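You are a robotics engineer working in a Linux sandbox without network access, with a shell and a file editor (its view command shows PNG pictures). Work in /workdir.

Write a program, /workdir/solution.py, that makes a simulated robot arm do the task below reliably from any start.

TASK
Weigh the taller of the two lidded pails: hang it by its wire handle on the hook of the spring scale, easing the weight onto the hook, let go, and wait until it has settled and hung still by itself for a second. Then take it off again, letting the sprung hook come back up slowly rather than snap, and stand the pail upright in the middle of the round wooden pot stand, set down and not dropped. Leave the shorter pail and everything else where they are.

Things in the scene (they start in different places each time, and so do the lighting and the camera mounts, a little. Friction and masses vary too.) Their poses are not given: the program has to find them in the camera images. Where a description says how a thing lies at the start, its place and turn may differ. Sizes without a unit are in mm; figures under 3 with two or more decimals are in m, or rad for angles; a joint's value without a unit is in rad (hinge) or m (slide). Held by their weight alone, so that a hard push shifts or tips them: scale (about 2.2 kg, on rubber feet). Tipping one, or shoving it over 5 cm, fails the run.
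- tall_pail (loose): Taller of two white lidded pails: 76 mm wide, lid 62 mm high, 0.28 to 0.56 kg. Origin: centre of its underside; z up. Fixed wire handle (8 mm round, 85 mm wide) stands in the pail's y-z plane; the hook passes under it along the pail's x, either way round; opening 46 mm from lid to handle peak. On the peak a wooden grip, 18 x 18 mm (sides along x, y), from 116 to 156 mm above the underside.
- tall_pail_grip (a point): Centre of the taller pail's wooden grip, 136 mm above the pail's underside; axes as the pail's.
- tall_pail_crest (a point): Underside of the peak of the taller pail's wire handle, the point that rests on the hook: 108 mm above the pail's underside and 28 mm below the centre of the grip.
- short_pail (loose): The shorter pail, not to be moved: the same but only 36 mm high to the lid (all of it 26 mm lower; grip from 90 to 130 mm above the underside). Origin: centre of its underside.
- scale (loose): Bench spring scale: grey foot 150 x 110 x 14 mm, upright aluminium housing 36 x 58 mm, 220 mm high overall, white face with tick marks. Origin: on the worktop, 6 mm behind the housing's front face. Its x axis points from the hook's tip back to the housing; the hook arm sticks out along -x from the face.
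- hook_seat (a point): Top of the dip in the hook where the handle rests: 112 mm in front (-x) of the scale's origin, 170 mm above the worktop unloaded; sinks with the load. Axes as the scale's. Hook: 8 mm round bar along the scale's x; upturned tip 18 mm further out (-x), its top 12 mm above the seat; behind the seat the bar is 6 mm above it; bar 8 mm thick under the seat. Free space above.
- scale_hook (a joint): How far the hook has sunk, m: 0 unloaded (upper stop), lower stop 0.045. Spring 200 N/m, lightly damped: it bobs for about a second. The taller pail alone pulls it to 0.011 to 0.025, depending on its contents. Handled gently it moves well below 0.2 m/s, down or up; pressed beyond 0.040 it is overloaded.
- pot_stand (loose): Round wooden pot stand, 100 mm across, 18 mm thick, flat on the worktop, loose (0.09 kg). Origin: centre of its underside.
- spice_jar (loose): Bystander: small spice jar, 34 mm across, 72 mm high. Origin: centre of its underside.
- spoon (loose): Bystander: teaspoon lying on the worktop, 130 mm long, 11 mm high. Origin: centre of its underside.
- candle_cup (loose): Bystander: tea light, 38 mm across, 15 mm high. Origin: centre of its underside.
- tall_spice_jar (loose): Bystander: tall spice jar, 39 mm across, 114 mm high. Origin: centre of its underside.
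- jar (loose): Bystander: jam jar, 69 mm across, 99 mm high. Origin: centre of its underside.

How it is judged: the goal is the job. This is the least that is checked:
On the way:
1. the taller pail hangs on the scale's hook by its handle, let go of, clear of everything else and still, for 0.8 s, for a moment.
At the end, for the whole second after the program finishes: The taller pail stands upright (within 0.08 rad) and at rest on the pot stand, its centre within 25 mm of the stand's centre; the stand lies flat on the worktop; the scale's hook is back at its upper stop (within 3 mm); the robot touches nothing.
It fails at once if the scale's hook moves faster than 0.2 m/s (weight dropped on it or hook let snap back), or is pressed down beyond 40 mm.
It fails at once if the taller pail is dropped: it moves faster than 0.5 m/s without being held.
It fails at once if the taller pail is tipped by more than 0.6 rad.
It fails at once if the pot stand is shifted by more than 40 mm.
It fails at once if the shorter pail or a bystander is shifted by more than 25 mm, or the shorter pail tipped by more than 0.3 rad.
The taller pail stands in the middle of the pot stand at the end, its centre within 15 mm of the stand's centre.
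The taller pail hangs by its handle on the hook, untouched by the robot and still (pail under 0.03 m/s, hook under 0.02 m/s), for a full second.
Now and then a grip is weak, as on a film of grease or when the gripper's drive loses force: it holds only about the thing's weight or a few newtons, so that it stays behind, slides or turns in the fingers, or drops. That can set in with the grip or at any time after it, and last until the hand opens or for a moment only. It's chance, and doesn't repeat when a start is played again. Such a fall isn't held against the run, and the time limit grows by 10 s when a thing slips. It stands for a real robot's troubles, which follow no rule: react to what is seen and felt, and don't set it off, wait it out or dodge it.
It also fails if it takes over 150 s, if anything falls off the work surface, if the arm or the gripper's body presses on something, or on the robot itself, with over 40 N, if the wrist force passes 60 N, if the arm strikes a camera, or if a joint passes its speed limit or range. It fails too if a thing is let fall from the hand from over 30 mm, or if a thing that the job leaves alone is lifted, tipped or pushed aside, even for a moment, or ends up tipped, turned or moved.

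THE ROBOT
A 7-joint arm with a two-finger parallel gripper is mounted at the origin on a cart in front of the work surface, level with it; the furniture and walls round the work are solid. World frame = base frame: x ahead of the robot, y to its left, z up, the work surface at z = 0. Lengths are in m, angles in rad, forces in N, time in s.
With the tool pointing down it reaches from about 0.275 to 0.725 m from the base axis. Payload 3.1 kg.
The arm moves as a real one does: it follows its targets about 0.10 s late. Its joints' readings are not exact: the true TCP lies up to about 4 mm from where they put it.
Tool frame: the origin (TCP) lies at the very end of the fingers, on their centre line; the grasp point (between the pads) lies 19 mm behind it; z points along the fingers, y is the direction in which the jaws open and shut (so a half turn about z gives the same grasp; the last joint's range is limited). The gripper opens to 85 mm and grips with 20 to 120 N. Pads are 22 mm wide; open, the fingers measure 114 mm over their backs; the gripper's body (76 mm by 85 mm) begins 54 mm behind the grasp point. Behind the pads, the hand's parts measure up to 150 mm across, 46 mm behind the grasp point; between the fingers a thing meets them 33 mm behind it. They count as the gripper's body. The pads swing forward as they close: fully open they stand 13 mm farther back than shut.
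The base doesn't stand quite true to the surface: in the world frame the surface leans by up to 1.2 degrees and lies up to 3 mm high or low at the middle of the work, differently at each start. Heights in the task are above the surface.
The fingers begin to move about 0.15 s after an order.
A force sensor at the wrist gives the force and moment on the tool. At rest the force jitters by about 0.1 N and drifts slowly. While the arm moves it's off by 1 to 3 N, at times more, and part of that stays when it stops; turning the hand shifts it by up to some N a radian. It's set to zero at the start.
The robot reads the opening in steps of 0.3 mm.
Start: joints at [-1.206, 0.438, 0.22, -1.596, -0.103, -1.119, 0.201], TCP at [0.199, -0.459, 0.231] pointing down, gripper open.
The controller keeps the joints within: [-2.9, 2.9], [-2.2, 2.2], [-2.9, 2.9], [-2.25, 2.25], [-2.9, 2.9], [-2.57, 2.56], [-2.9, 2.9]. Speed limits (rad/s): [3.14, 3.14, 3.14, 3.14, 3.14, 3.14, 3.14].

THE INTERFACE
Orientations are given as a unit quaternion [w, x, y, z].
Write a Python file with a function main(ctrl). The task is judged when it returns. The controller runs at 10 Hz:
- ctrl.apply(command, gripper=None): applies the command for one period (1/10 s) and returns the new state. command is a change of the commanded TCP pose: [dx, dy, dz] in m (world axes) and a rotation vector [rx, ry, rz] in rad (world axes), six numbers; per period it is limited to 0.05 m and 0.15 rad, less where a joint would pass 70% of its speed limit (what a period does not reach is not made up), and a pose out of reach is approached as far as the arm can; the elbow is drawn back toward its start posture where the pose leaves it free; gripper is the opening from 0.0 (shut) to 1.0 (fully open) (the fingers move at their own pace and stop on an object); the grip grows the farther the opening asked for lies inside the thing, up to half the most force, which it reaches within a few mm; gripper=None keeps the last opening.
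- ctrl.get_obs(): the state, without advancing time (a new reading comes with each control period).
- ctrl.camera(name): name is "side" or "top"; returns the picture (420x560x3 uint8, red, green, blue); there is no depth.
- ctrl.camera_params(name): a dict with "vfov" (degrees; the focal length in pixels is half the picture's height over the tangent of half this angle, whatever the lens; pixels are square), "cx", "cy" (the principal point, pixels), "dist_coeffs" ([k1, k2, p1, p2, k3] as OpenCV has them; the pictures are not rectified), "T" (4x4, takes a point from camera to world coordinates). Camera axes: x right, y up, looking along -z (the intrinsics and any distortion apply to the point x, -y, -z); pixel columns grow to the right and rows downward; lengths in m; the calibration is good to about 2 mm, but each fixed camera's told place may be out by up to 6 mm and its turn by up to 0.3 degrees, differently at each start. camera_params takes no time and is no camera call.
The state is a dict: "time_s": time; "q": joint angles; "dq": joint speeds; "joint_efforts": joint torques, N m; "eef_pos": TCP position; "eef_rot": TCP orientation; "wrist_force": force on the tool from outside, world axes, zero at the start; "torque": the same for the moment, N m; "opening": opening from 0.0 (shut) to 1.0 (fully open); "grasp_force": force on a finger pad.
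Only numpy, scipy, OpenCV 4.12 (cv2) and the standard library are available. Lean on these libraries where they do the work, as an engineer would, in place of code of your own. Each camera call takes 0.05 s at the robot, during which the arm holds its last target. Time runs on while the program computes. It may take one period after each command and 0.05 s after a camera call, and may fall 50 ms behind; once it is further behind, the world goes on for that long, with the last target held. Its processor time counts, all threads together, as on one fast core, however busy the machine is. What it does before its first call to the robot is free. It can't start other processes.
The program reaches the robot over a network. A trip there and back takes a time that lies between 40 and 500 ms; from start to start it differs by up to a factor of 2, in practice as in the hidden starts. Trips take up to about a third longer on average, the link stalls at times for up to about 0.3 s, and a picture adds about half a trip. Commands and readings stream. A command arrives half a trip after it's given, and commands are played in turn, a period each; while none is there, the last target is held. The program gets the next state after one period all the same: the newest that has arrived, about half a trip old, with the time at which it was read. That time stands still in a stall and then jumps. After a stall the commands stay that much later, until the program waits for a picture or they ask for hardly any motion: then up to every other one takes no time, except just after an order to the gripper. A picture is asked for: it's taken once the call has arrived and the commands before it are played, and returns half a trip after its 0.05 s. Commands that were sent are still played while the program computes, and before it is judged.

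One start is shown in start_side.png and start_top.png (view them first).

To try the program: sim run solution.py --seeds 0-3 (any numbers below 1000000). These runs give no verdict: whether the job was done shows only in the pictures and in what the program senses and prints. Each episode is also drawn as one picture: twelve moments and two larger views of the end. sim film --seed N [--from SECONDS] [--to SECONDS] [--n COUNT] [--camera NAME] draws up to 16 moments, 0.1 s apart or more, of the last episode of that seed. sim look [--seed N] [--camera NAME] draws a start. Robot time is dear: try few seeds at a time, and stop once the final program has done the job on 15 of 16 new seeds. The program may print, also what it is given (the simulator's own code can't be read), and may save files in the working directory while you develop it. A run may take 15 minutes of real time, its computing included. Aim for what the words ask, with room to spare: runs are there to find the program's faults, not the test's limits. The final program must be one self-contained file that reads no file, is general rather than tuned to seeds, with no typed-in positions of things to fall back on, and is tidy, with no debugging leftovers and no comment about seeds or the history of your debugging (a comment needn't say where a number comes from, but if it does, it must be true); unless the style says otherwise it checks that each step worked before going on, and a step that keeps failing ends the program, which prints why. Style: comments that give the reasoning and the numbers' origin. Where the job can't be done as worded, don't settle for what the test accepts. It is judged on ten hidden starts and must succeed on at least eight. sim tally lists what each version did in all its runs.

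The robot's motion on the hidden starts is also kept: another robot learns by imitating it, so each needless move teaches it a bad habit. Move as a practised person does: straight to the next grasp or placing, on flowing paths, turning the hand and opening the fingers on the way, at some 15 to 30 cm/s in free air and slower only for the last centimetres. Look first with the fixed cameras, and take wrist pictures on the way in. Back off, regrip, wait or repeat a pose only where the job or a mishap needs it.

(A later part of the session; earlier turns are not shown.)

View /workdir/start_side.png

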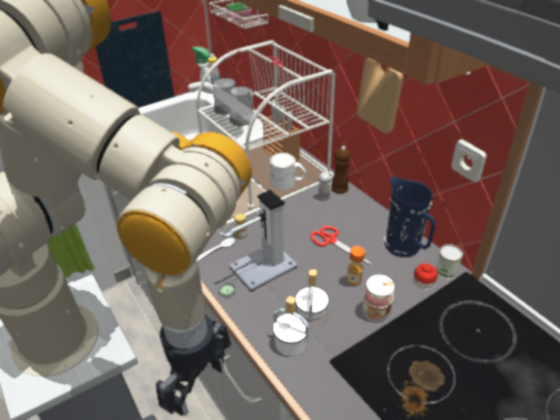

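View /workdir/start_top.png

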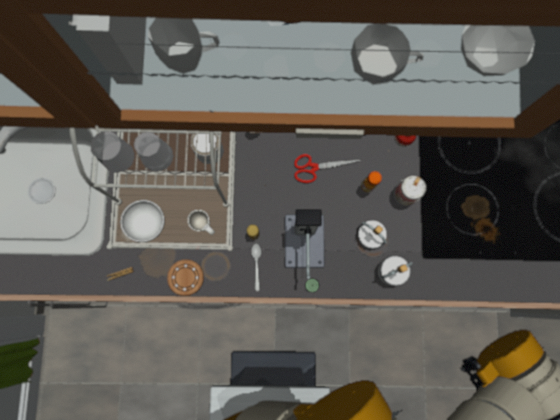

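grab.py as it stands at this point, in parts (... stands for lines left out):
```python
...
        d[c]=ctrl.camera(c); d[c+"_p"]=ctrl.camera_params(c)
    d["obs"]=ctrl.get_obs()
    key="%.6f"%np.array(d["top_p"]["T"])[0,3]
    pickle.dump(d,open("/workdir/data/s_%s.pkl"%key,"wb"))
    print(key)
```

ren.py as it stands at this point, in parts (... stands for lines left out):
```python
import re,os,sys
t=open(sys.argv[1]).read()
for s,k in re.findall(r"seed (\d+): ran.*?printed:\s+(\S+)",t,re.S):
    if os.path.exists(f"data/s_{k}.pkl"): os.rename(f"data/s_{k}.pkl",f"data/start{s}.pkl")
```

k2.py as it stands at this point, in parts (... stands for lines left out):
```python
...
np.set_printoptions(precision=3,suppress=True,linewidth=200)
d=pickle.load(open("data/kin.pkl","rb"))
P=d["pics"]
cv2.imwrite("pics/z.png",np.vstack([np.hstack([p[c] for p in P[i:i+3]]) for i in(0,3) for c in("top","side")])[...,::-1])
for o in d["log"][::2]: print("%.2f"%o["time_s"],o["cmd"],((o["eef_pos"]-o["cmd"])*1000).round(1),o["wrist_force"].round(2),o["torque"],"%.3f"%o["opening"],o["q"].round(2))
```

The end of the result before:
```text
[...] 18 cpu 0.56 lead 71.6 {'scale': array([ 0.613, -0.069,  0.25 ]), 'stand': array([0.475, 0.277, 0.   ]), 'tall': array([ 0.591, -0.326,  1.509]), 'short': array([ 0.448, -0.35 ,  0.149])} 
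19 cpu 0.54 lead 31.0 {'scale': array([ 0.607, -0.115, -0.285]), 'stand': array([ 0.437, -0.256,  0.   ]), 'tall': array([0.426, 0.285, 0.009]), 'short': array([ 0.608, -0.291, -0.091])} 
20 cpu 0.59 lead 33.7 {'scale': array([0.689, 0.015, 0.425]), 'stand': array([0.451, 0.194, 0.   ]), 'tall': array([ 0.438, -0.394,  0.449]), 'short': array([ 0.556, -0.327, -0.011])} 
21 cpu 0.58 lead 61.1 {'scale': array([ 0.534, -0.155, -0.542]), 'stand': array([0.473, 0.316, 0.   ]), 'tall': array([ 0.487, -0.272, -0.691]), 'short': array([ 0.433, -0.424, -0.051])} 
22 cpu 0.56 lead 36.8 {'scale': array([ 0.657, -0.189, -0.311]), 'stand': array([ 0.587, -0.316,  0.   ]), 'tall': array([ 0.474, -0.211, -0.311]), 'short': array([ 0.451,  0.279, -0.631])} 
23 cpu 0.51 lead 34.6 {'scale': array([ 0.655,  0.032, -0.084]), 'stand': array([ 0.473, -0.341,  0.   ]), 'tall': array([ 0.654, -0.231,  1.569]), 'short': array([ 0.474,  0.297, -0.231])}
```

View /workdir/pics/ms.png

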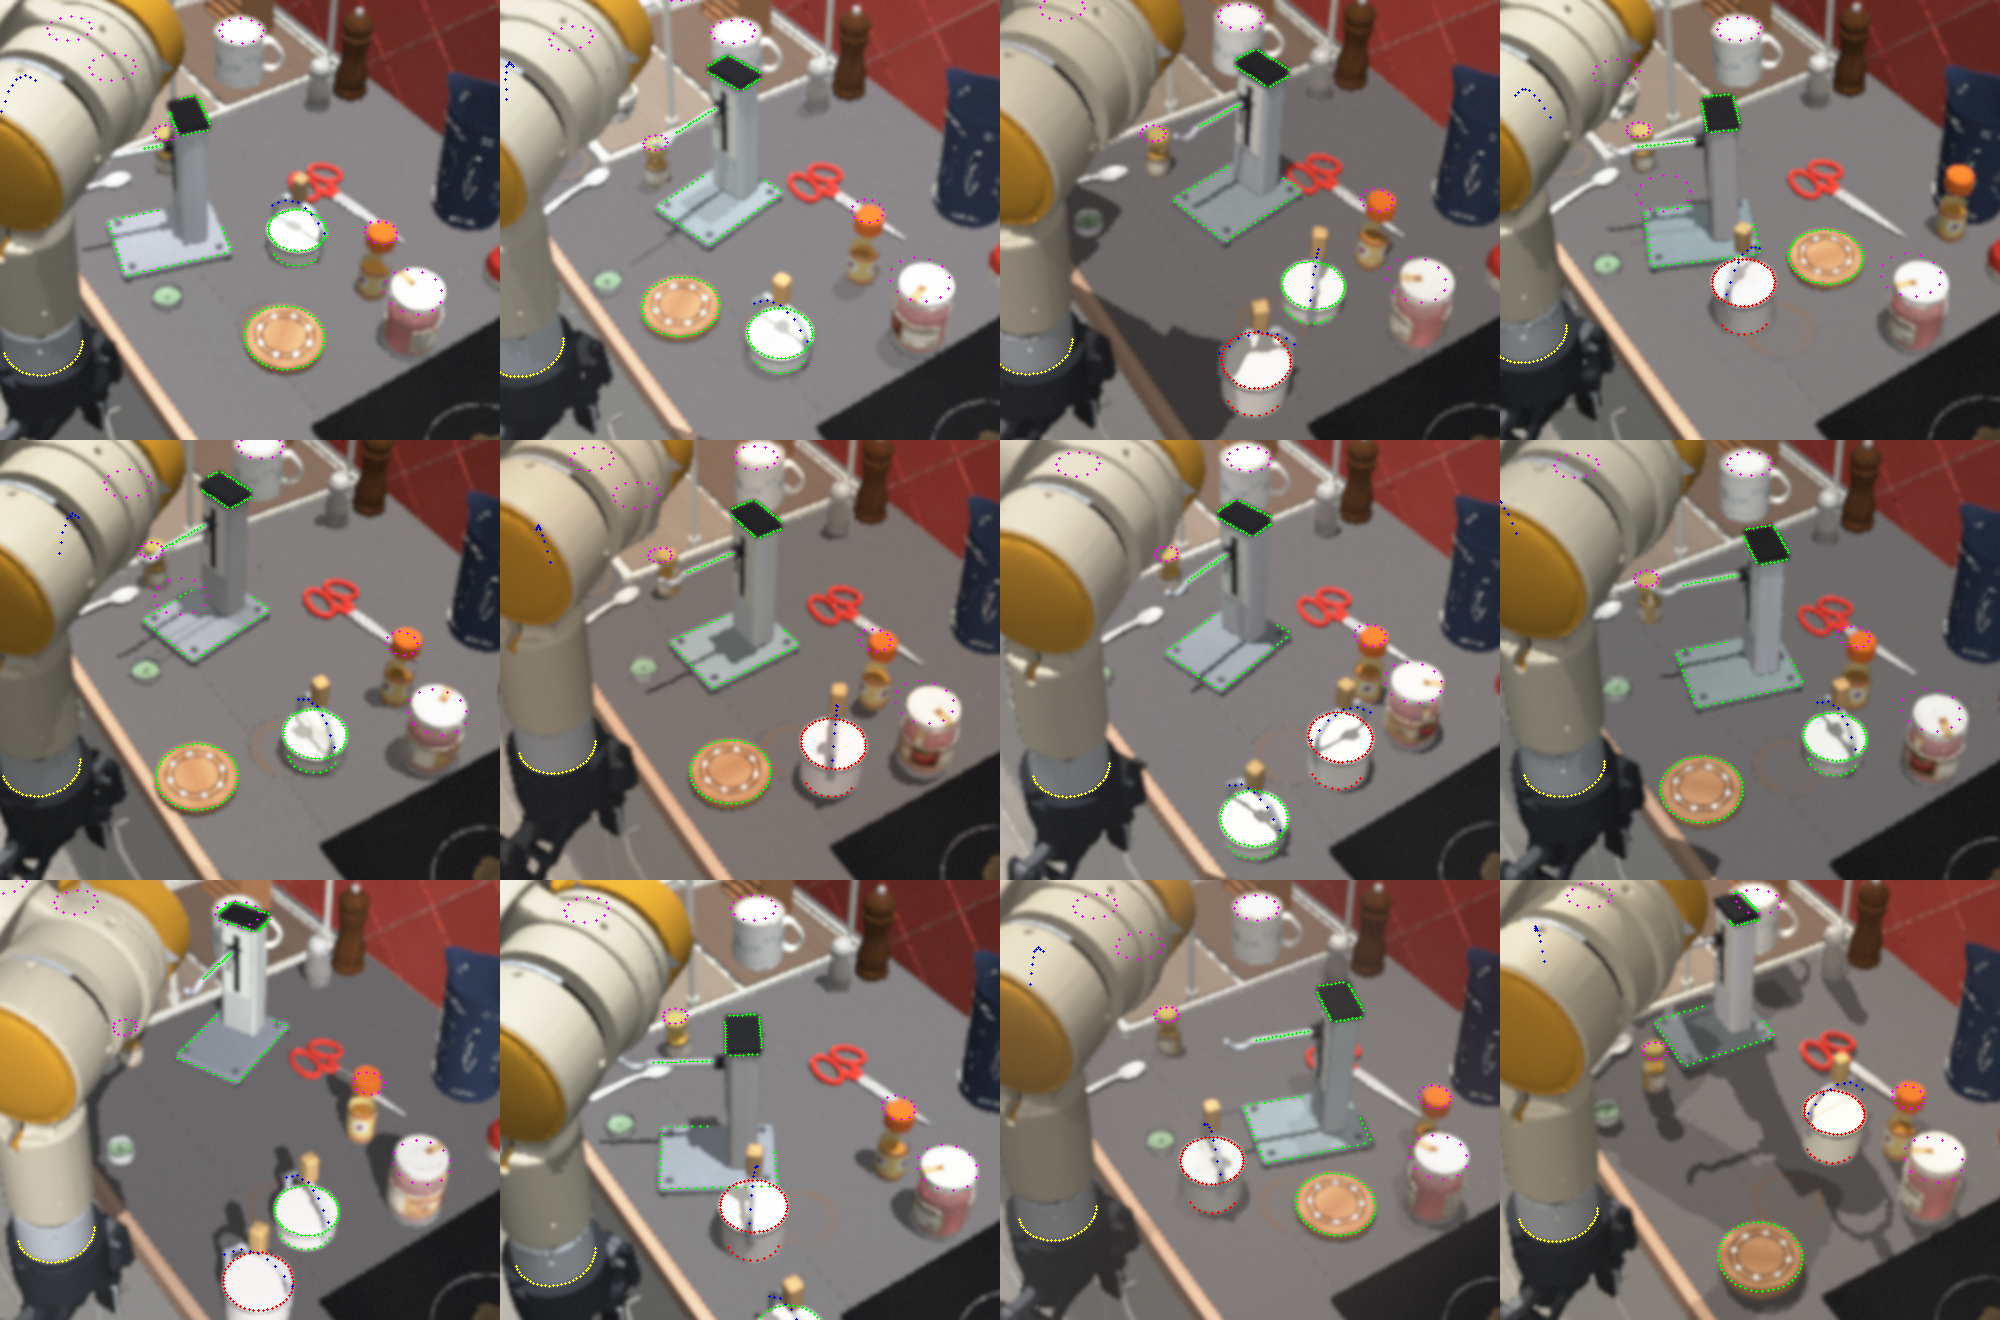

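```bash
cd /workdir; python3 - <<'E'
s=open("p1.py").read()
a=s.index("        # Any other white lid");b=s.index("        self.lids = [")
s=s[:a]+'''        # Any other white lid is taken for the jam jar's. A "jar" found on one of the
        # known things is only a part of that thing.
        jars = plan.spice_jars() + [(*plan.under(pos + LID_Z * UP, 0.099)[:2], 0.035, 0.099)
                                    for _, pos, _ in lids[2:]]
        rot, pos = self.pose(self.places["scale"])
        known = [(pos - 0.02 * rot[:, 0], 0.075), (self.places["stand"], 0.055),
                 (lids[0][1], 0.045), (lids[1][1], 0.045)]
        self.jars = [jar for jar in jars
                     if all(np.hypot(*(jar[:2] - at[:2])) > size for at, size in known)]
'''+s[b:]
s=s.replace('''

def match_collar(view):''','''
    def seat(self):
        """Where the handle rests on the unloaded hook."""
        rot, pos = self.pose(self.places["scale"])
        return pos + rot @ SEAT

    def stand_top(self):
        return self.pose(self.places["stand"])[1] + STAND_Z * UP

    def posts(self):
        """All that stands in the way, as upright cylinders (x, y, bottom, top, radius)."""
        rot, pos = self.pose(self.places["scale"])
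        parts = [(x, 0, 0.162, 0.182, 0.006) for x in np.linspace(-0.128, -0.02, 7)]  # hook
        parts += [(0.012, y, 0, CAP_Z, 0.026) for y in (-0.015, 0.015)]
        parts += [(x, y, 0, 0.014, 0.04) for x in (-0.065, -0.02, 0.025) for y in (-0.025, 0.025)]
        posts = [(*(pos + rot @ (x, y, 0))[:2], *rest) for x, y, *rest in parts]
        posts += [(x, y, 0, height, radius + 0.005) for x, y, radius, height in self.jars]
        posts += [(*self.places["stand"][:2], 0, STAND_Z, STAND_R),
                  (*self.places["short"][:2], 0, 0.090, 0.047),
                  (*self.places["short"][:2], 0, GRIP_TOP_Z - SHORTER, 0.013)]
        return np.array([(x, y, low + self.height(x, y), high + self.height(x, y), radius)
                         for x, y, low, high, radius in posts])

    def find_pail_again(self, top, side):
        """The taller pail's place and yaw after a fall, which may have moved the stand too."""
        plan = Plan(top)
        lids = [(pos + LID_Z * UP, yaw) for likeness, pos, yaw in plan.white_lids()
                if likeness > self.PAIL_LIKENESS
                and np.hypot(*(pos - self.places["short"])[:2]) > 0.05]
        if not lids:
            raise GiveUp("the pail slipped and is not to be seen upright anywhere")
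        lid, yaw = lids[0]
        # It may be on the worktop, on something low or on the hook: the side picture tells.
        places = [top.camera.slide(lid, LID_Z + z) - LID_Z * UP for z in np.arange(-0.01, 0.07, 0.002)]
        pos = max(places, key=lambda pos: side.scores(tall_outline, np.eye(3), pos, 1)[0].max())
        pos = locate([top, side], tall_outline, pos, [0.005, 0.005, 0.005], 2)
        if pos is None:
            raise GiveUp("the pail slipped and the cameras do not agree on where it is")
        stand = locate([top, side], stand_outline, self.stand_top() - STAND_Z * UP, [0.02, 0.02, 0], 12)
        if stand is not None:
            self.places["stand"][:2] = stand[:2]
        return pos, yaw


def locate(views, outline, expected, spread, reach):
    """Where a round, upright thing is, or None if it is not within `reach` pixels of `expected`.

    One picture says nothing about depth, so `spread`, the doubt about each
    coordinate, decides how a shift in the picture is read.
    """
    rot, offset = np.eye(3), np.zeros(3)
    shifts = [view.best_shift(outline, rot, expected, reach) for view in views]
    for share in 1, 0, 0:
        matches = [view.match(outline, rot, expected + offset * spread, share * shift)
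                   for view, shift in zip(views, shifts)]
        offset = solve(lambda d: np.concatenate(
            [d] + [match.residuals(rot, expected + d * spread) for match in matches]), offset)
    pos = expected + offset * spread
    support = sum(match.support(rot, pos) for match in matches)
    return pos if support >= 22 * len(views) else None  # nearly half of a rim


def match_collar(view):''')
s=s.replace("from dataclasses import dataclass, replace","from dataclasses import dataclass")
open("p1.py","w").write(s)
s=open("cal.py").read().replace("S.replace(","__import__('dataclasses').replace(");open("cal.py","w").write(s)
E
cat > p2.py <<'E'


# --------------------------------------------------------------------- paths
# A hand pose is (x, y, z, yaw, tilt): the grasp point, the hand's turn about
# the vertical, and how far it leans back about the line on which the jaws shut.
# Such a lean leaves the pads flat on the grip.

PAD_BACK = 0.019
PERIOD = 0.1
ROOM = 0.025  # kept free round hand, pail and wrist where possible
# The fitted furniture, measured in the pictures: the worktop's front edge, and
# the wall cabinet's handle and underside, which the wrist could reach.
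EDGE_X, CABINET_X, CABINET_Z = 0.372, 0.64, 0.605


def tool_axes(poses):
    """The tool's x, y and z axes, as columns, for one pose or many."""
    angles = np.stack([poses[..., 3], -poses[..., 4], np.full(poses.shape[:-1], np.pi)], -1)
    return Rotation.from_euler("ZYX", angles).as_matrix()


@dataclass
class Grasp:
    across: bool  # the jaws shut along the hook, not in the handle's plane
    tilt: float

    @property
    def height(self):
        """Of the grasp point on the pail: fingertips 10 mm clear of the handle or the hook's tip."""
        return (0.120 if self.across else 0.114) + 0.010 + PAD_BACK + 0.006 * self.tilt

    def yaw(self, pail_yaw, near):
        return nearest_half_turn(pail_yaw + self.across * np.pi / 2, near)

    def parts(self, loaded):
        """Hand and pail as upright cylinders (x, y, bottom, top, radius) about the grasp point."""
        parts = [(0, y, -0.022, 0.03, 0.02) for y in (-0.03, 0.03)]
        parts += [(-0.06 * self.tilt, y, 0.025, 0.15, 0.035) for y in (-0.038, 0, 0.038)]
        if loaded:
            x, y = (0.033, 0) if self.across else (0, 0.033)
            base = -self.height
            parts += [(0, 0, base, base + LID_Z, 0.04)]
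            parts += [(k * x, k * y, base + 0.05, base + 0.116, 0.014) for k in (-1, 0, 1)]
        return np.array(parts)


def headroom(poses):
    """Distance from the wrist barrel and the end of the forearm to the wall cabinet."""
    along = tool_axes(poses)[:, :, 2]
    wrist = poses[:, :3] - (LINKS[5, 2] - PAD_BACK) * along
    # Near the cabinet the forearm heads about 0.1 rad left of the wrist's bearing
    # and dips by 0.37 rad. The barrel, 0.05 in radius, is square to it and to the tool.
    heading = np.arctan2(wrist[:, 1], wrist[:, 0]) + 0.1
    forearm = np.c_[np.cos(heading), np.sin(heading), np.full(len(poses), -np.tan(0.37))]
    barrel = np.cross(forearm, along)
    barrel /= np.linalg.norm(barrel, axis=1, keepdims=True)
    points = np.stack([wrist - 0.03 * barrel, wrist + 0.145 * barrel,
                       wrist + 0.074 * barrel - 0.07 * forearm], 1)
    return corner_distance(CABINET_X - points[..., 0], CABINET_Z - points[..., 2]).min(1) - 0.05


def corner_distance(a, b):
    """Signed distance from two gaps at right angles; negative only if both are."""
    return np.hypot(np.maximum(a, 0), np.maximum(b, 0)) + np.minimum(np.maximum(a, b), 0)


def crowding(poses, parts, posts):
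    """By how much each pose falls short of ROOM at each post and at the cabinet."""
    centres = (poses[:, 0] + 1j * poses[:, 1])[:, None] \
        + np.exp(1j * poses[:, 3:4]) * (parts[:, 0] + 1j * parts[:, 1])
    beside = np.abs(centres[..., None] - posts[:, 0] - 1j * posts[:, 1]) - parts[:, 4:] - posts[:, 4]
    z = poses[:, 2, None, None]
    above = np.maximum(z + parts[:, 2:3] - posts[:, 3], posts[:, 2] - z - parts[:, 3:4])
    return np.maximum(ROOM - np.c_[corner_distance(beside, above).min(1), headroom(poses)], 0)


def plan_path(start, leave, goal, arrive, parts, posts, least_x):
    """A short, smooth row of poses that sets out along `leave` and comes in along `arrive`.

    It is a cubic spline whose three middle control points are moved until the
    path is clear of the posts and the cabinet and stays beyond `least_x`.
    """
    u = np.linspace(0, 1, 60)
    basis = BSpline.design_matrix(u, np.r_[0, 0, 0, np.linspace(0, 1, 5), 1, 1, 1], 3).toarray()
    first, last = start[:3] + leave, goal[:3] - arrive

    def path(middle):
        points = basis @ np.vstack([start[:3], first, middle.reshape(3, 3), last, goal[:3]])
        way = np.r_[0, np.cumsum(np.linalg.norm(np.diff(points, axis=0), axis=1))]
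        # The hand turns on the way, but not while it is still close to either end.
        share = np.sin(np.clip((way / way[-1] - 0.08) / 0.8, 0, 1) * np.pi / 2) ** 2
        return np.c_[points, start[3:] + np.outer(share, goal[3:] - start[3:])]

    def residuals(middle):
        poses = path(middle)
        legs = np.diff(np.vstack([first, middle.reshape(3, 3), last]), axis=0)
        # What is tight at either end has to be put up with near that end.
        tight = crowding(poses, parts, posts)
        for end in 0, -1:
            away = np.linalg.norm(poses[:, :3] - poses[end, :3], axis=1, keepdims=True)
            tight = np.maximum(tight - np.maximum(tight[end] - 0.3 * away, 0), 0)
        return np.r_[legs.ravel(), 0.7 * np.diff(legs, axis=0).ravel(), 12 * tight.max(1),
                     np.maximum(least_x - poses[:, 0], 0),
                     4 * np.maximum(min(start[2], goal[2]) - poses[:, 2], 0)]

    straight = np.linspace(first, last, 5)[1:4]
    fits = [least_squares(residuals, (straight + bend).ravel(), x_scale=0.02, ftol=0.01, max_nfev=20)
            for bend in ((-0.05, 0, 0), (-0.02, 0, 0.07))]  # round the front, or over the top
    return path(min(fits, key=lambda fit: fit.cost).x)


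def stroke(start, goal):
    return np.linspace(start, goal, 20)


def shifted(pose, shift):
    return pose + np.r_[shift, 0, 0]


def timed(legs):
    """One pose per period along legs of (poses, top speed), from rest to rest."""
    acceleration, turn_rate = 0.6, 1.0  # gentle for the pail, and well within the joints' speeds
    poses = np.vstack([legs[0][0][:1]] + [path[1:] for path, _ in legs])
    limit = np.concatenate([np.full(len(path) - 1, speed) for path, speed in legs])
    steps = np.diff(poses, axis=0)
    turns = np.linalg.norm(steps[:, 3:], axis=1) + 1e-9
    length = np.hypot(np.linalg.norm(steps[:, :3], axis=1), 0.03 * turns) + 1e-7
    limit = np.minimum(limit, turn_rate * length / turns)
    bend = np.linalg.norm(np.diff(steps[:, :3] / length[:, None], axis=0), axis=1) + 1e-9
    speed = np.r_[0, np.min([limit[1:], limit[:-1], np.sqrt(acceleration * length[1:] / bend)], 0), 0]
    for i in range(len(length)):
        speed[i + 1] = min(speed[i + 1], np.sqrt(speed[i] ** 2 + 2 * acceleration * length[i]))
    for i in reversed(range(len(length))):
        speed[i] = min(speed[i], np.sqrt(speed[i + 1] ** 2 + 2 * acceleration * length[i]))
    times = np.r_[0, np.cumsum(2 * length / (speed[1:] + speed[:-1]))]
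    ticks = np.arange(0, times[-1] + 2 * PERIOD, PERIOD)
    rows = np.array([np.interp(ticks, times, column) for column in poses.T]).T
    return ndimage.uniform_filter1d(rows, 3, axis=0, mode="nearest")  # takes the jerk out


# --------------------------------------------------------------------- robot

class Mishap(Exception):
    """A step did not work, but can be tried again."""


class Robot:
    """The controller, in terms of hand poses."""
    # Commands are changes of the commanded pose, which starts at the stated TCP.
    # The first reading will not do for that: it can be 5 mm off.
    START_TCP = np.array([0.199, -0.459, 0.231])
    OPEN, SHUT = 0.6, 0.05  # 16 mm to spare on either side of the grip; full force

    def __init__(self, ctrl):
        self.ctrl = ctrl
        self.states = [ctrl.get_obs()]
        x_axis = Rotation.from_quat(self.state["eef_rot"], scalar_first=True).apply([1, 0, 0])
        self.pose = np.r_[self.START_TCP + PAD_BACK * UP, np.arctan2(x_axis[1], x_axis[0]), 0]
        self.opening = 1.0
        self.cameras = {}

    @property
    def state(self):
        return self.states[-1]

    @staticmethod
    def tcp(pose):
        return pose[:3] + PAD_BACK * tool_axes(pose)[:, 2]

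    def lag(self, state):
        """From the commanded place to where a reading puts the hand."""
        return state["eef_pos"] - self.tcp(self.pose)

    def step(self, pose):
        spin = Rotation.from_matrix(tool_axes(pose) @ tool_axes(self.pose).T).as_rotvec()
        command = np.r_[self.tcp(pose) - self.tcp(self.pose), spin]
        self.pose = pose.copy()
        self.states.append(self.ctrl.apply(command, self.opening))

    def hold(self, periods, until=lambda: False):
        """Stay put for at most so many periods; tells whether `until` came true."""
        for _ in range(periods):
            self.step(self.pose)
            if until():
                return True
        return False

    def follow(self, *legs, until=lambda: False):
        """Move along legs of (poses, top speed); tells whether `until` cut the move short."""
        for pose in timed(legs):
            last_step = pose - self.pose
            self.step(pose)
            if until():
                for share in 0.6, 0.25:
                    self.step(self.pose + share * last_step)
                return True
        return False

    def move(self, goal, speed, until=lambda: False):
        return self.follow((stroke(self.pose, goal), speed), until=until)

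    def fingers(self, opening):
        """Open or shut over 0.4 s, so that the first pad to touch does not knock the pail."""
        for self.opening in np.linspace(self.opening, opening, 5)[1:]:
            self.step(self.pose)

    def look(self, name):
        image = self.ctrl.camera(name)
        self.states.append(self.ctrl.get_obs())
        if name not in self.cameras:
            self.cameras[name] = Camera(self.ctrl.camera_params(name), len(image))
        return View(self.cameras[name], image, self.state)

    def stop_and_look(self):
        self.hold(2)  # the arm is still catching up with its target
        return self.look("side")

    def force_at(self, pose, keep=lambda state: True):
        """Upward wrist force over the last few readings that were taken at a pose."""
        tcp = self.tcp(pose)
        there = [state["wrist_force"][2] for state in self.states
                 if keep(state) and np.linalg.norm(state["eef_pos"] - tcp) < 0.004]
        if not there:
            raise GiveUp("the arm did not get to where it was sent")
        return np.mean(there[-6:])

    def arrived(self):
        return np.linalg.norm(self.lag(self.state)) < 0.003

    def empty(self):
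        """The fingers have shut farther than the grip would let them."""
        return self.state["opening"] * 0.085 < 0.6 * GRIP_WIDTH


def wide_open(state):
    """The pads are still too far apart to touch the grip."""
    return state["opening"] > 0.4


# ----------------------------------------------------------------------- job

STANDING, HELD, HANGING, LOST = "standing", "held", "hanging", "lost"


class Job:
    FREE_SPEED, CARRY_SPEED, NEAR_SPEED = 0.30, 0.25, 0.07
    SPRING_SPEED = 0.025  # an eighth of what the hook may do
    # The hook reaches from 8 mm below its seat to 12 mm above. With the crest 24 mm
    # above the seat, the handle's 46 mm opening leaves 12 mm over it and 14 mm under it.
    THREAD_UP = 0.024
    THREAD_OUT = 0.050  # the handle is then 24 mm short of the hook's tip
    HOVER = 0.042  # fingertips 10 mm above the grip
    SLIP = 0.006  # more than the errors of arm and camera account for

    def __init__(self, ctrl):
        self.robot = Robot(ctrl)
        self.scene = Scene(self.robot.look("top"), self.robot.look("side"))
        self.take_pail_from_scene()
        self.where = STANDING
        self.touched = self.weighed = False
        self.grasp = None
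        self.hook_yaw = self.stand_yaw = None  # of the hand
        self.in_hand = None  # from the grasp point to the pail's underside, turning with the hand
        self.weight = self.empty_force = None

    def take_pail_from_scene(self):
        self.pail = self.scene.pose(self.scene.places["tall"])[1]
        self.pail_yaw = self.scene.places["tall"][2]

    def run(self):
        mishaps = 0
        while not (self.weighed and self.where == STANDING and self.on_stand()):
            try:
                if self.where == LOST:
                    self.find_pail()
                elif self.where == STANDING:
                    self.pick_up()
                elif self.where == HANGING:
                    self.let_settle()
                    self.unhook()
                elif self.weighed:
                    self.set_down()
                else:
                    self.hang()
            except Mishap as mishap:
                mishaps += 1
                if mishaps > 4:
                    raise GiveUp(f"{mishap}, after four other mishaps") from None
                print(f"Trying again: {mishap}.")

    # Poses

    def pose_for(self, pail, yaw):
        """The hand pose that brings the held pail's underside to a place."""
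        return np.r_[pail - turn(yaw) @ self.in_hand, yaw, self.grasp.tilt]

    def held_pail(self):
        return self.robot.pose[:3] + turn(self.robot.pose[3]) @ self.in_hand

    def seat_pose(self):
        return self.pose_for(self.scene.seat() - CREST_Z * UP, self.hook_yaw)

    def along_hook(self):
        return turn(self.scene.places["scale"][2])[:, 0]

    def on_stand(self):
        off = self.pail - self.scene.stand_top()
        return np.hypot(*off[:2]) < 0.010 and abs(off[2]) < 0.008

    def choose_grasp(self):
        """The plainest grasp, with the least turning, that has room at pail, hook and stand.

        Leaning the hand back keeps the wrist out from under the cabinet.
        """
        posts, scale_yaw = self.scene.posts(), self.scene.places["scale"][2]
        threaded = self.scene.seat() + (self.THREAD_UP - CREST_Z) * UP

        def trouble(grasp, place, yaw, lifts, posts):
            poses = np.array([np.r_[place + (grasp.height + lift) * UP, yaw, grasp.tilt]
                              for lift in lifts])
            wrist = poses[0, :3] - LINKS[5, 2] * tool_axes(poses[0])[:, 2]
            twist = abs(yaw - np.arctan2(wrist[1], wrist[0]) - 0.2)  # about the last joint's angle
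            cramp = 0.36 - np.linalg.norm(wrist - LINKS[0, 2] * UP)  # the elbow stops at 0.33
            stretch = np.linalg.norm(wrist - LINKS[0, 2] * UP) - 0.72  # the arm is 0.74 long
            return (300 * crowding(poses, grasp.parts(False), posts).max()
                    + 20 * max(twist - 2.5, 0) + 300 * max(cramp, stretch, 0))

        options = []
        for across, tilt in product((False, True), (0.0, 0.15, 0.3, 0.45)):
            grasp = Grasp(across, tilt)
            at_stand = [(trouble(grasp, self.scene.stand_top(), yaw, (0, self.HOVER), posts), yaw)
                        for yaw in scale_yaw + np.arange(-6, 7) * np.pi / 8]
            for yaw in {grasp.yaw(self.pail_yaw, scale_yaw + side) for side in (-0.6, 0.6)}:
                hook_yaw = grasp.yaw(scale_yaw, (yaw + scale_yaw) / 2)
                cost, stand_yaw = min((cost + abs(end - hook_yaw), end) for cost, end in at_stand)
                cost += (trouble(grasp, self.pail, yaw, (0, self.HOVER + 0.02), posts)
                         + trouble(grasp, threaded, hook_yaw, (0,), posts[:0])
                         + 0.3 * abs(yaw - self.robot.pose[3]) + abs(hook_yaw - yaw)
                         + 3 * tilt + 2.5 * across)
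                options.append((cost, grasp, yaw, hook_yaw, stand_yaw))
        _, self.grasp, yaw, self.hook_yaw, self.stand_yaw = min(options, key=lambda one: one[0])
        self.in_hand = -self.grasp.height * UP
        return yaw

    # Moves

    def reach_for(self, goal):
        """The path of the empty hand to a pose that it comes down on."""
        pail = (*self.pail[:2], 0, self.pail[2] + GRIP_TOP_Z, 0.013)
        return plan_path(self.robot.pose, np.zeros(3), goal, -0.015 * UP, self.grasp.parts(False),
                         np.vstack([self.scene.posts(), pail]), 0.0)

    def carry(self, start, leave, goal, arrive):
        """Take the pail straight to `start` and on to `goal`, keeping it over the worktop."""
        robot = self.robot
        legs = [(plan_path(start, leave, goal, arrive, self.grasp.parts(True), self.scene.posts(),
                           EDGE_X + LID_R), self.CARRY_SPEED)]
        if not np.allclose(start, robot.pose):
            legs.insert(0, (stroke(robot.pose, start), 2 * self.NEAR_SPEED))
        if robot.follow(*legs, until=robot.empty):
            self.lose("the pail slipped out of the hand")

    def lose(self, why):
        self.where = LOST
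        raise Mishap(why)

    def see_held_pail(self):
        """Measure how the pail sits in the hand; returns how far it has slid down."""
        robot = self.robot
        view = robot.stop_and_look()
        if robot.empty():
            self.lose("the pail slipped out of the hand")
        expected = self.held_pail() + robot.lag(view.state)
        # From the side, lower looks like nearer. A small shift is taken as sideways
        # error, and only one too large for that as a slip.
        seen = locate([view], tall_outline, expected, [0.002, 0.002, 0.02], 13)
        if seen is not None and abs(expected[2] - seen[2]) < self.SLIP:
            seen = locate([view], tall_outline, expected, [0.002, 0.002, 0.001], 6)
        if seen is None:
            raise GiveUp("the pail is not to be seen upright in the hand")
        self.in_hand = self.in_hand + (seen - expected) @ turn(robot.pose[3])
        return expected[2] - seen[2]

    def grip(self):
        robot = self.robot
        robot.fingers(robot.SHUT)
        robot.hold(20, until=lambda: robot.empty() or robot.state["grasp_force"] > 15)
        if robot.empty() or robot.state["opening"] * 0.085 > 1.6 * GRIP_WIDTH:
            self.lose("the fingers missed the grip")
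        self.empty_force = robot.force_at(robot.pose, wide_open)

    # Steps

    def pick_up(self):
        robot = self.robot
        yaw = self.choose_grasp()
        hover = shifted(self.pose_for(self.pail, yaw), self.HOVER * UP)
        if np.hypot(*(hover - robot.pose)[:2]) > 0.02:
            robot.opening = robot.OPEN
            robot.follow((self.reach_for(hover), self.FREE_SPEED))
        if not self.touched:
            self.scene.add_side_view(robot.stop_and_look())
            before = self.pail
            self.take_pail_from_scene()
            print("DBG hover corr", (self.pail - before) * 1000, self.scene.lead, self.grasp)
            if np.linalg.norm(self.pail - before) > 0.02:
                raise Mishap("the other pail is the taller one")
        robot.move(self.pose_for(self.pail, yaw), self.NEAR_SPEED)
        self.touched = True
        self.grip()
        robot.move(shifted(robot.pose, 0.012 * UP), self.NEAR_SPEED)
        robot.hold(20, until=robot.arrived)
        self.hefted = robot.pose
        if robot.empty() or self.empty_force - robot.force_at(robot.pose) < 1.8:
            self.lose("the pail stayed behind")
        self.where = HELD

    def hang(self):
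        robot, along = self.robot, self.along_hook()
        above, before = self.THREAD_UP * UP, self.THREAD_UP * UP - self.THREAD_OUT * along
        self.carry(robot.pose, 0.03 * UP, shifted(self.seat_pose(), before), 0.01 * along)
        self.weight = self.empty_force - robot.force_at(self.hefted)
        self.see_held_pail()
        looked, seat = robot.pose, self.seat_pose()
        lined_up = shifted(seat, before + 0.018 * along)
        if robot.follow((stroke(looked, lined_up), self.NEAR_SPEED),
                        (stroke(lined_up, shifted(seat, above)), self.NEAR_SPEED),
                        until=robot.empty):
            self.lose("the pail slipped out of the hand")
        self.empty_force = robot.force_at(looked) + self.weight
        self.ease_onto_hook()

    def ease_onto_hook(self):
        """Lower the pail until the spring bears all of it, then let go.

        However late it is, a reading with the spring partly loaded tells at which
        height that will be.
        """
        robot = self.robot
        seat_z, top_z = self.seat_pose()[2], robot.pose[2]
        goal = seat_z - (self.weight - 0.5) / SPRING  # the stated sags imply 0.5 N of preload
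        guesses = []
        for _ in range(70):
            speed = self.SPRING_SPEED * (2 if robot.pose[2] > seat_z + 0.008 else 1)
            to_go = np.clip(goal, seat_z - 0.032, top_z) - robot.pose[2]  # 8 mm short of overload
            robot.step(shifted(robot.pose, np.clip(0.6 * to_go, -speed * PERIOD, speed * PERIOD) * UP))
            if robot.empty():
                self.lose("the pail slipped out of the hand")
            carried = self.empty_force - robot.state["wrist_force"][2]
            read_z = robot.pose[2] + robot.lag(robot.state)[2]
            if carried < self.weight - 1.2 and read_z < seat_z + 0.004:
                guesses.append(read_z - carried / SPRING)
            if len(guesses) >= 3:
                goal = np.median(guesses[-5:])
                if abs(goal - robot.pose[2]) < 0.001 and abs(goal - read_z) < 0.003:
                    robot.fingers(robot.OPEN)
                    self.pail, self.where = self.held_pail(), HANGING
                    return
        raise GiveUp("the hook did not take the pail's weight")

    def let_settle(self):
        """Watch the hanging pail until it has stayed in one place for over a second."""
        robot = self.robot
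        robot.hold(2)
        seen = []
        for _ in range(25):
            view = robot.look("side")
            place = locate([view], tall_outline, self.pail, [0.002, 0.002, 0.003], 10)
            if place is None:
                self.lose("the pail is not on the hook")
            print("DBG hang", view.state["time_s"], (place - self.pail) * 1000)
            # Bobbing or swinging at the speeds that count as still is about 1 mm each way.
            seen.append((view.state["time_s"], place))
            while max(np.linalg.norm(place - other) for _, other in seen) > 0.0006:
                seen.pop(0)
            if self.weighed or (len(seen) >= 3 and seen[-1][0] - seen[0][0] > 1.2):
                self.pail, self.weighed = place, True
                return
        raise GiveUp("the pail does not come to rest on the hook")

    def unhook(self):
        robot = self.robot
        self.in_hand = np.r_[self.in_hand[:2], -self.grasp.height]
        goal = self.pose_for(self.pail, self.hook_yaw)
        if np.linalg.norm(goal - robot.pose) > 0.003:
            robot.move(goal, self.NEAR_SPEED)
        self.in_hand = (self.pail - robot.pose[:3]) @ turn(self.hook_yaw)
        self.grip()
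        rise = self.seat_pose()[2] + self.THREAD_UP - robot.pose[2]
        robot.move(shifted(robot.pose, rise * UP), self.SPRING_SPEED)
        if self.see_held_pail() > self.SLIP:
            self.ease_onto_hook()
            raise Mishap("the pail slid in the fingers")
        self.where = HELD

    def set_down(self):
        robot, along = self.robot, self.along_hook()
        top = self.scene.stand_top()
        over = self.pose_for(top + 0.028 * UP, self.stand_yaw)
        self.carry(shifted(robot.pose, -0.04 * along), -0.015 * along, over, -0.02 * UP)
        self.see_held_pail()
        looked, down = robot.pose, self.pose_for(top, self.stand_yaw)
        robot.move(shifted(down, 0.004 * UP), self.NEAR_SPEED)
        loaded = robot.force_at(looked)
        if not robot.move(shifted(down, -0.01 * UP), 0.003,
                          until=lambda: robot.state["wrist_force"][2] - loaded > 0.6 * self.weight):
            raise GiveUp("the pail did not touch the stand")
        print("DBG touch", (robot.state["eef_pos"] - robot.tcp(down)) * 1000)
        robot.step(shifted(robot.pose, robot.lag(robot.state)[2] * UP))
        robot.fingers(robot.OPEN)
        robot.move(shifted(robot.pose, self.HOVER * UP), 2 * self.NEAR_SPEED)
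        self.pail = locate([robot.look("side")], tall_outline, top, [0.01, 0.01, 0], 10)
        print("DBG final", (self.pail - top) * 1000)
        self.where = STANDING

    def find_pail(self):
        raise GiveUp("lost")


def main(ctrl):
    try:
        Job(ctrl).run()
        print("The pail is weighed and stands on the pot stand.")
    except GiveUp as reason:
        print(f"Giving up: {reason}.")
E
sed -i 's/^from dataclasses import dataclass$/from dataclasses import dataclass\nfrom itertools import product/' p1.py
cat > wrap.py <<'E'


_main=main
def main(ctrl):
    import pickle
    np.set_printoptions(precision=2,suppress=True,linewidth=200)
    rec=dict(log=[],pics=[],top_p=ctrl.camera_params("top"),side_p=ctrl.camera_params("side"))
    key="%.6f"%np.array(rec["top_p"]["T"])[0,3];print(key)
    class C:
        cmd=Robot.START_TCP.copy();phase=""
        def apply(s,c,g=None):
            o=ctrl.apply(c,g);C.cmd=C.cmd+c[:3];rec["log"].append(dict(o,cmd=C.cmd,g=g,phase=C.phase));return o
        def camera(s,n):
            im=ctrl.camera(n);rec["pics"].append((n,im,ctrl.get_obs(),C.phase));return im
        def __getattr__(s,k): return getattr(ctrl,k)
    def trace(n):
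        f=getattr(Job,n);f=getattr(f,"orig",f)
        def g(s,*a,**k):
            C.phase=n;t=s.robot.state["time_s"];r=f(s,*a,**k)
            print("%5.1f-%5.1f"%(t,s.robot.state["time_s"]),n,"in_hand",(s.in_hand+s.grasp.height*UP)*1000,"W",s.weight and round(s.weight,2));return r
        g.orig=f;setattr(Job,n,g)
    for n in "pick_up ease_onto_hook see_held_pail let_settle unhook set_down find_pail".split(): trace(n)
    try: _main(C())
    finally: pickle.dump(rec,open("/workdir/data/s_%s.pkl"%key,"wb"))
E
cat > go.sh <<'E'
cd /workdir; cat p1.py p2.py > solution.py; cat solution.py wrap.py $2 > dev.py
sim run dev.py --seeds $1 > run.log; sed 's/start{s}/run{s}/; s/: ran/: /' ren.py > ren2.py; python3 ren2.py run.log; cat run.log
E
cat p1.py p2.py > solution.py
cat > tp.py <<'E'
import pickle,numpy as np,solution as S,cv2,sys,time
np.set_printoptions(precision=2,suppress=True,linewidth=220)
out=[]
for s in range(36):
    d=pickle.load(open(f"data/start{s}.pkl","rb"))
    class C:
        get_obs=lambda s:d["obs"];camera=lambda s,n:d[n];camera_params=lambda s,n:d[n+"_p"]
    j=S.Job(C());t=time.process_time();yaw=j.choose_grasp();t1=time.process_time()-t;U=S.UP;al=j.along_hook();posts=j.scene.posts()
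    g=j.pose_for(j.pail,yaw);P=[j.reach_for(S.shifted(g,j.HOVER*U))];t=time.process_time()
    P.append(S.plan_path(S.shifted(g,.012*U),.03*U,S.shifted(j.seat_pose(),.024*U-.05*al),.01*al,j.grasp.parts(True),posts,.411))
    P.append(S.plan_path(S.shifted(j.seat_pose(),.024*U-.04*al),-.015*al,j.pose_for(j.scene.stand_top()+.028*U,j.stand_yaw),-.02*U,j.grasp.parts(True),posts,.411));t=time.process_time()-t
    cl=[]
    for i,p in enumerate(P):
        c=25-1000*S.crowding(p,j.grasp.parts(i>0),posts);m=c[8:];cl.append([int(m[:,:7].min()),int(m[:,7:-1].min()),int(c[:,-1].min())])
    print(s,int(j.grasp.across),j.grasp.tilt,np.array([yaw,j.hook_yaw,j.stand_yaw]),"hook/things/cab",cl,"T",[len(S.timed([(p,.25)]))/10 for p in P],"zmax",np.array([p[:,2].max()-j.grasp.height for p in P[1:]]),"minx",np.array([p[:,0].min() for p in P[1:]]),"cpu %.2f %.2f"%(t1,t))
    im=cv2.resize(d["top"][130:330,120:450,::-1],None,fx=1,fy=1)
    for p,col in zip(P,[(255,255,0),(0,255,0),(0,0,255)]):
        for u in j.scene.cameras[0].project(S.timed([(p,.25)])[:,:3]-.03*U)-[120,130]: cv2.circle(im,tuple(u.astype(int).tolist()),1,col,-1)
    out.append(im)
cv2.imwrite("pics/z.png",np.vstack([np.hstack(out[i:i+6]) for i in range(0,36,6)]))
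E
OMP_NUM_THREADS=1 python3 tp.py
```

View /workdir/pics/z.png

```text
0 0 0.0 [ 1.15 -0.2  -0.2 ] hook/things/cab [[25, 25, 25], [14, 25, 25], [15, 25, 25]] T [3.6, 2.4, 1.9] zmax [0.08 0.08] minx [0.44 0.45] cpu 0.03 0.14
1 0 0.0 [0.87 0.52 0.52] hook/things/cab [[25, 25, 25], [13, 23, 25], [18, 25, 25]] T [4.1, 2.6, 1.5] zmax [0.11 0.08] minx [0.38 0.42] cpu 0.03 0.19
2 0 0.0 [-0.37 -0.77 -0.77] hook/things/cab [[25, 25, 25], [12, 24, 25], [23, 25, 25]] T [2.0, 2.0, 2.2] zmax [0.08 0.08] minx [0.39 0.43] cpu 0.03 0.17
3 1 0.3 [-0.74 -1.79 -1.79] hook/things/cab [[25, 25, 25], [13, 24, 25], [16, 25, 25]] T [2.8, 2.5, 1.7] zmax [0.08 0.08] minx [0.39 0.4 ] cpu 0.03 0.19
4 0 0.0 [0.03 0.   0.  ] hook/things/cab [[25, 25, 25], [13, 25, 25], [17, 25, 25]] T [3.6, 1.8, 1.6] zmax [0.09 0.09] minx [0.44 0.44] cpu 0.02 0.19
5 0 0.3 [-1.59 -0.48 -0.48] hook/things/cab [[25, 25, 25], [13, 24, 25], [15, 24, 25]] T [2.2, 2.4, 2.4] zmax [0.08 0.08] minx [0.38 0.38] cpu 0.03 0.26
6 0 0.0 [-0.31  0.2   0.2 ] hook/things/cab [[25, 25, 25], [13, 25, 25], [17, 25, 25]] T [3.9, 2.3, 1.4] zmax [0.09 0.09] minx [0.44 0.47] cpu 0.03 0.19
7 0 0.15 [-0.29 -0.1  -0.1 ] hook/things/cab [[25, 25, 25], [13, 24, 25], [17, 25, 25]] T [2.3, 2.2, 2.1] zmax [0.08 0.08] minx [0.43 0.44] cpu 0.03 0.24
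8 0 0.0 [-0.75 -0.3  -0.3 ] hook/things/cab [[25, 25, 25], [13, 25, 25], [13, 23, 25]] T [3.4, 1.5, 2.3] zmax [0.09 0.1 ] minx [0.44 0.42] cpu 0.02 0.13
9 0 0.0 [0.53 0.14 0.14] hook/things/cab [[25, 25, 25], [12, 25, 25], [18, 25, 25]] T [4.0, 2.4, 1.2] zmax [0.08 0.08] minx [0.47 0.47] cpu 0.03 0.14
10 1 0.45 [-0.7  -1.73 -1.34] hook/things/cab [[25, 25, 25], [12, 23, 25], [17, 25, 25]] T [2.9, 2.4, 1.9] zmax [0.09 0.09] minx [0.42 0.43] cpu 0.03 0.19
11 0 0.3 [-0.65 -0.49 -0.49] hook/things/cab [[25, 25, 25], [13, 24, 25], [15, 25, 25]] T [2.7, 2.5, 2.0] zmax [0.08 0.08] minx [0.36 0.37] cpu 0.03 0.20
12 0 0.15 [-1.03 -0.26 -0.26] hook/things/cab [[25, 25, 25], [13, 25, 25], [16, 25, 25]] T [3.7, 2.0, 2.1] zmax [0.08 0.08] minx [0.37 0.36] cpu 0.03 0.16
13 0 0.0 [-0.53  0.2   0.2 ] hook/things/cab [[25, 25, 25], [13, 25, 25], [19, 25, 25]] T [3.9, 2.3, 1.3] zmax [0.08 0.08] minx [0.44 0.47] cpu 0.02 0.14
14 0 0.0 [1.19 0.19 0.19] hook/things/cab [[25, 25, 25], [13, 25, 25], [16, 25, 25]] T [3.4, 2.1, 2.2] zmax [0.08 0.08] minx [0.48 0.46] cpu 0.03 0.10
15 0 0.3 [-1.09 -0.44 -0.44] hook/things/cab [[25, 25, 25], [13, 24, 25], [16, 24, 25]] T [2.3, 1.9, 2.3] zmax [0.08 0.08] minx [0.4 0.4] cpu 0.03 0.24
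16 0 0.0 [-0.75  0.21  0.21] hook/things/cab [[25, 25, 25], [13, 25, 25], [18, 25, 25]] T [3.3, 2.0, 1.6] zmax [0.09 0.09] minx [0.42 0.43] cpu 0.02 0.14
17 0 0.15 [-0.69  0.05  0.05] hook/things/cab [[25, 25, 25], [13, 25, 25], [17, 25, 25]] T [2.3, 2.0, 1.5] zmax [0.08 0.08] minx [0.43 0.44] cpu 0.03 0.20
18 0 0.15 [-1.63  0.25  0.25] hook/things/cab [[25, 25, 25], [13, 25, 25], [18, 24, 25]] T [2.4, 3.0, 2.3] zmax [0.08 0.08] minx [0.45 0.43] cpu 0.03 0.15
19 0 0.0 [ 0.01 -0.29 -0.29] hook/things/cab [[25, 25, 25], [13, 25, 25], [17, 25, 25]] T [3.8, 2.2, 1.6] zmax [0.08 0.08] minx [0.43 0.43] cpu 0.03 0.16
20 0 0.15 [0.45 0.43 0.43] hook/things/cab [[25, 25, 25], [13, 24, 25], [13, 24, 25]] T [2.6, 2.2, 1.9] zmax [0.09 0.1 ] minx [0.44 0.45] cpu 0.03 0.14
21 1 0.0 [0.88 1.03 1.03] hook/things/cab [[25, 25, 25], [13, 25, 25], [23, 24, 25]] T [3.2, 1.9, 2.3] zmax [0.09 0.09] minx [0.36 0.4 ] cpu 0.03 0.14
22 0 0.3 [-0.31 -0.31 -0.31] hook/things/cab [[25, 25, 25], [13, 25, 25], [18, 25, 25]] T [2.2, 1.3, 1.7] zmax [0.09 0.09] minx [0.47 0.48] cpu 0.03 0.21
23 0 0.45 [-1.57 -0.08 -0.08] hook/things/cab [[25, 25, 25], [13, 16, 25], [16, 21, 25]] T [2.7, 2.9, 2.4] zmax [0.1 0.1] minx [0.45 0.44] cpu 0.03 0.23
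24 0 0.0 [-0.09 -0.09 -0.09] hook/things/cab [[25, 25, 25], [13, 25, 25], [16, 22, 24]] T [3.5, 1.9, 2.1] zmax [0.08 0.08] minx [0.43 0.43] cpu 0.03 0.17
25 0 0.0 [-1.57 -0.06 -0.06] hook/things/cab [[25, 25, 25], [12, 25, 25], [20, 25, 25]] T [2.4, 2.6, 1.7] zmax [0.08 0.08] minx [0.44 0.43] cpu 0.02 0.16
26 0 0.15 [-0.83 -0.05 -0.05] hook/things/cab [[25, 25, 25], [13, 25, 25], [17, 25, 25]] T [2.4, 2.1, 1.8] zmax [0.08 0.08] minx [0.38 0.39] cpu 0.02 0.20
27 0 0.0 [-0.49 -0.62 -0.62] hook/things/cab [[25, 25, 25], [13, 25, 25], [16, 25, 25]] T [3.9, 2.3, 1.6] zmax [0.08 0.08] minx [0.43 0.4 ] cpu 0.03 0.22
28 0 0.15 [-0.71  0.02  0.02] hook/things/cab [[25, 25, 25], [13, 25, 25], [18, 24, 25]] T [2.5, 1.8, 2.1] zmax [0.08 0.08] minx [0.47 0.43] cpu 0.03 0.20
29 0 0.3 [-1.25 -0.37 -0.37] hook/things/cab [[25, 25, 25], [13, 23, 25], [18, 25, 25]] T [2.6, 2.1, 2.0] zmax [0.08 0.08] minx [0.44 0.42] cpu 0.02 0.19
30 0 0.3 [-0.49  0.26  0.26] hook/things/cab [[25, 25, 25], [13, 25, 25], [12, 23, 25]] T [3.9, 2.7, 2.2] zmax [0.08 0.16] minx [0.4  0.39] cpu 0.03 0.24
31 0 0.0 [-0.15 -0.02 -0.02] hook/things/cab [[25, 25, 25], [13, 25, 25], [17, 25, 25]] T [2.3, 1.6, 1.9] zmax [0.08 0.08] minx [0.48 0.47] cpu 0.03 0.16
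32 0 0.0 [-0.77 -0.32 -0.32] hook/things/cab [[25, 25, 25], [13, 25, 25], [18, 25, 25]] T [2.3, 1.9, 2.1] zmax [0.08 0.08] minx [0.39 0.41] cpu 0.03 0.16
33 0 0.15 [-2.01 -0.09 -0.09] hook/things/cab [[25, 25, 25], [12, 25, 25], [15, 25, 25]] T [2.4, 3.0, 1.8] zmax [0.09 0.09] minx [0.41 0.43] cpu 0.03 0.18
34 0 0.15 [-1.71 -0.15 -0.54] hook/things/cab [[25, 25, 25], [13, 25, 25], [16, 25, 25]] T [2.2, 2.8, 2.3] zmax [0.08 0.08] minx [0.36 0.37] cpu 0.03 0.17
35 0 0.0 [-0.49 -0.16 -0.16] hook/things/cab [[25, 25, 25], [13, 25, 25], [11, 23, 25]] T [3.8, 2.1, 2.2] zmax [0.08 0.13] minx [0.41 0.38] cpu 0.02 0.17
```

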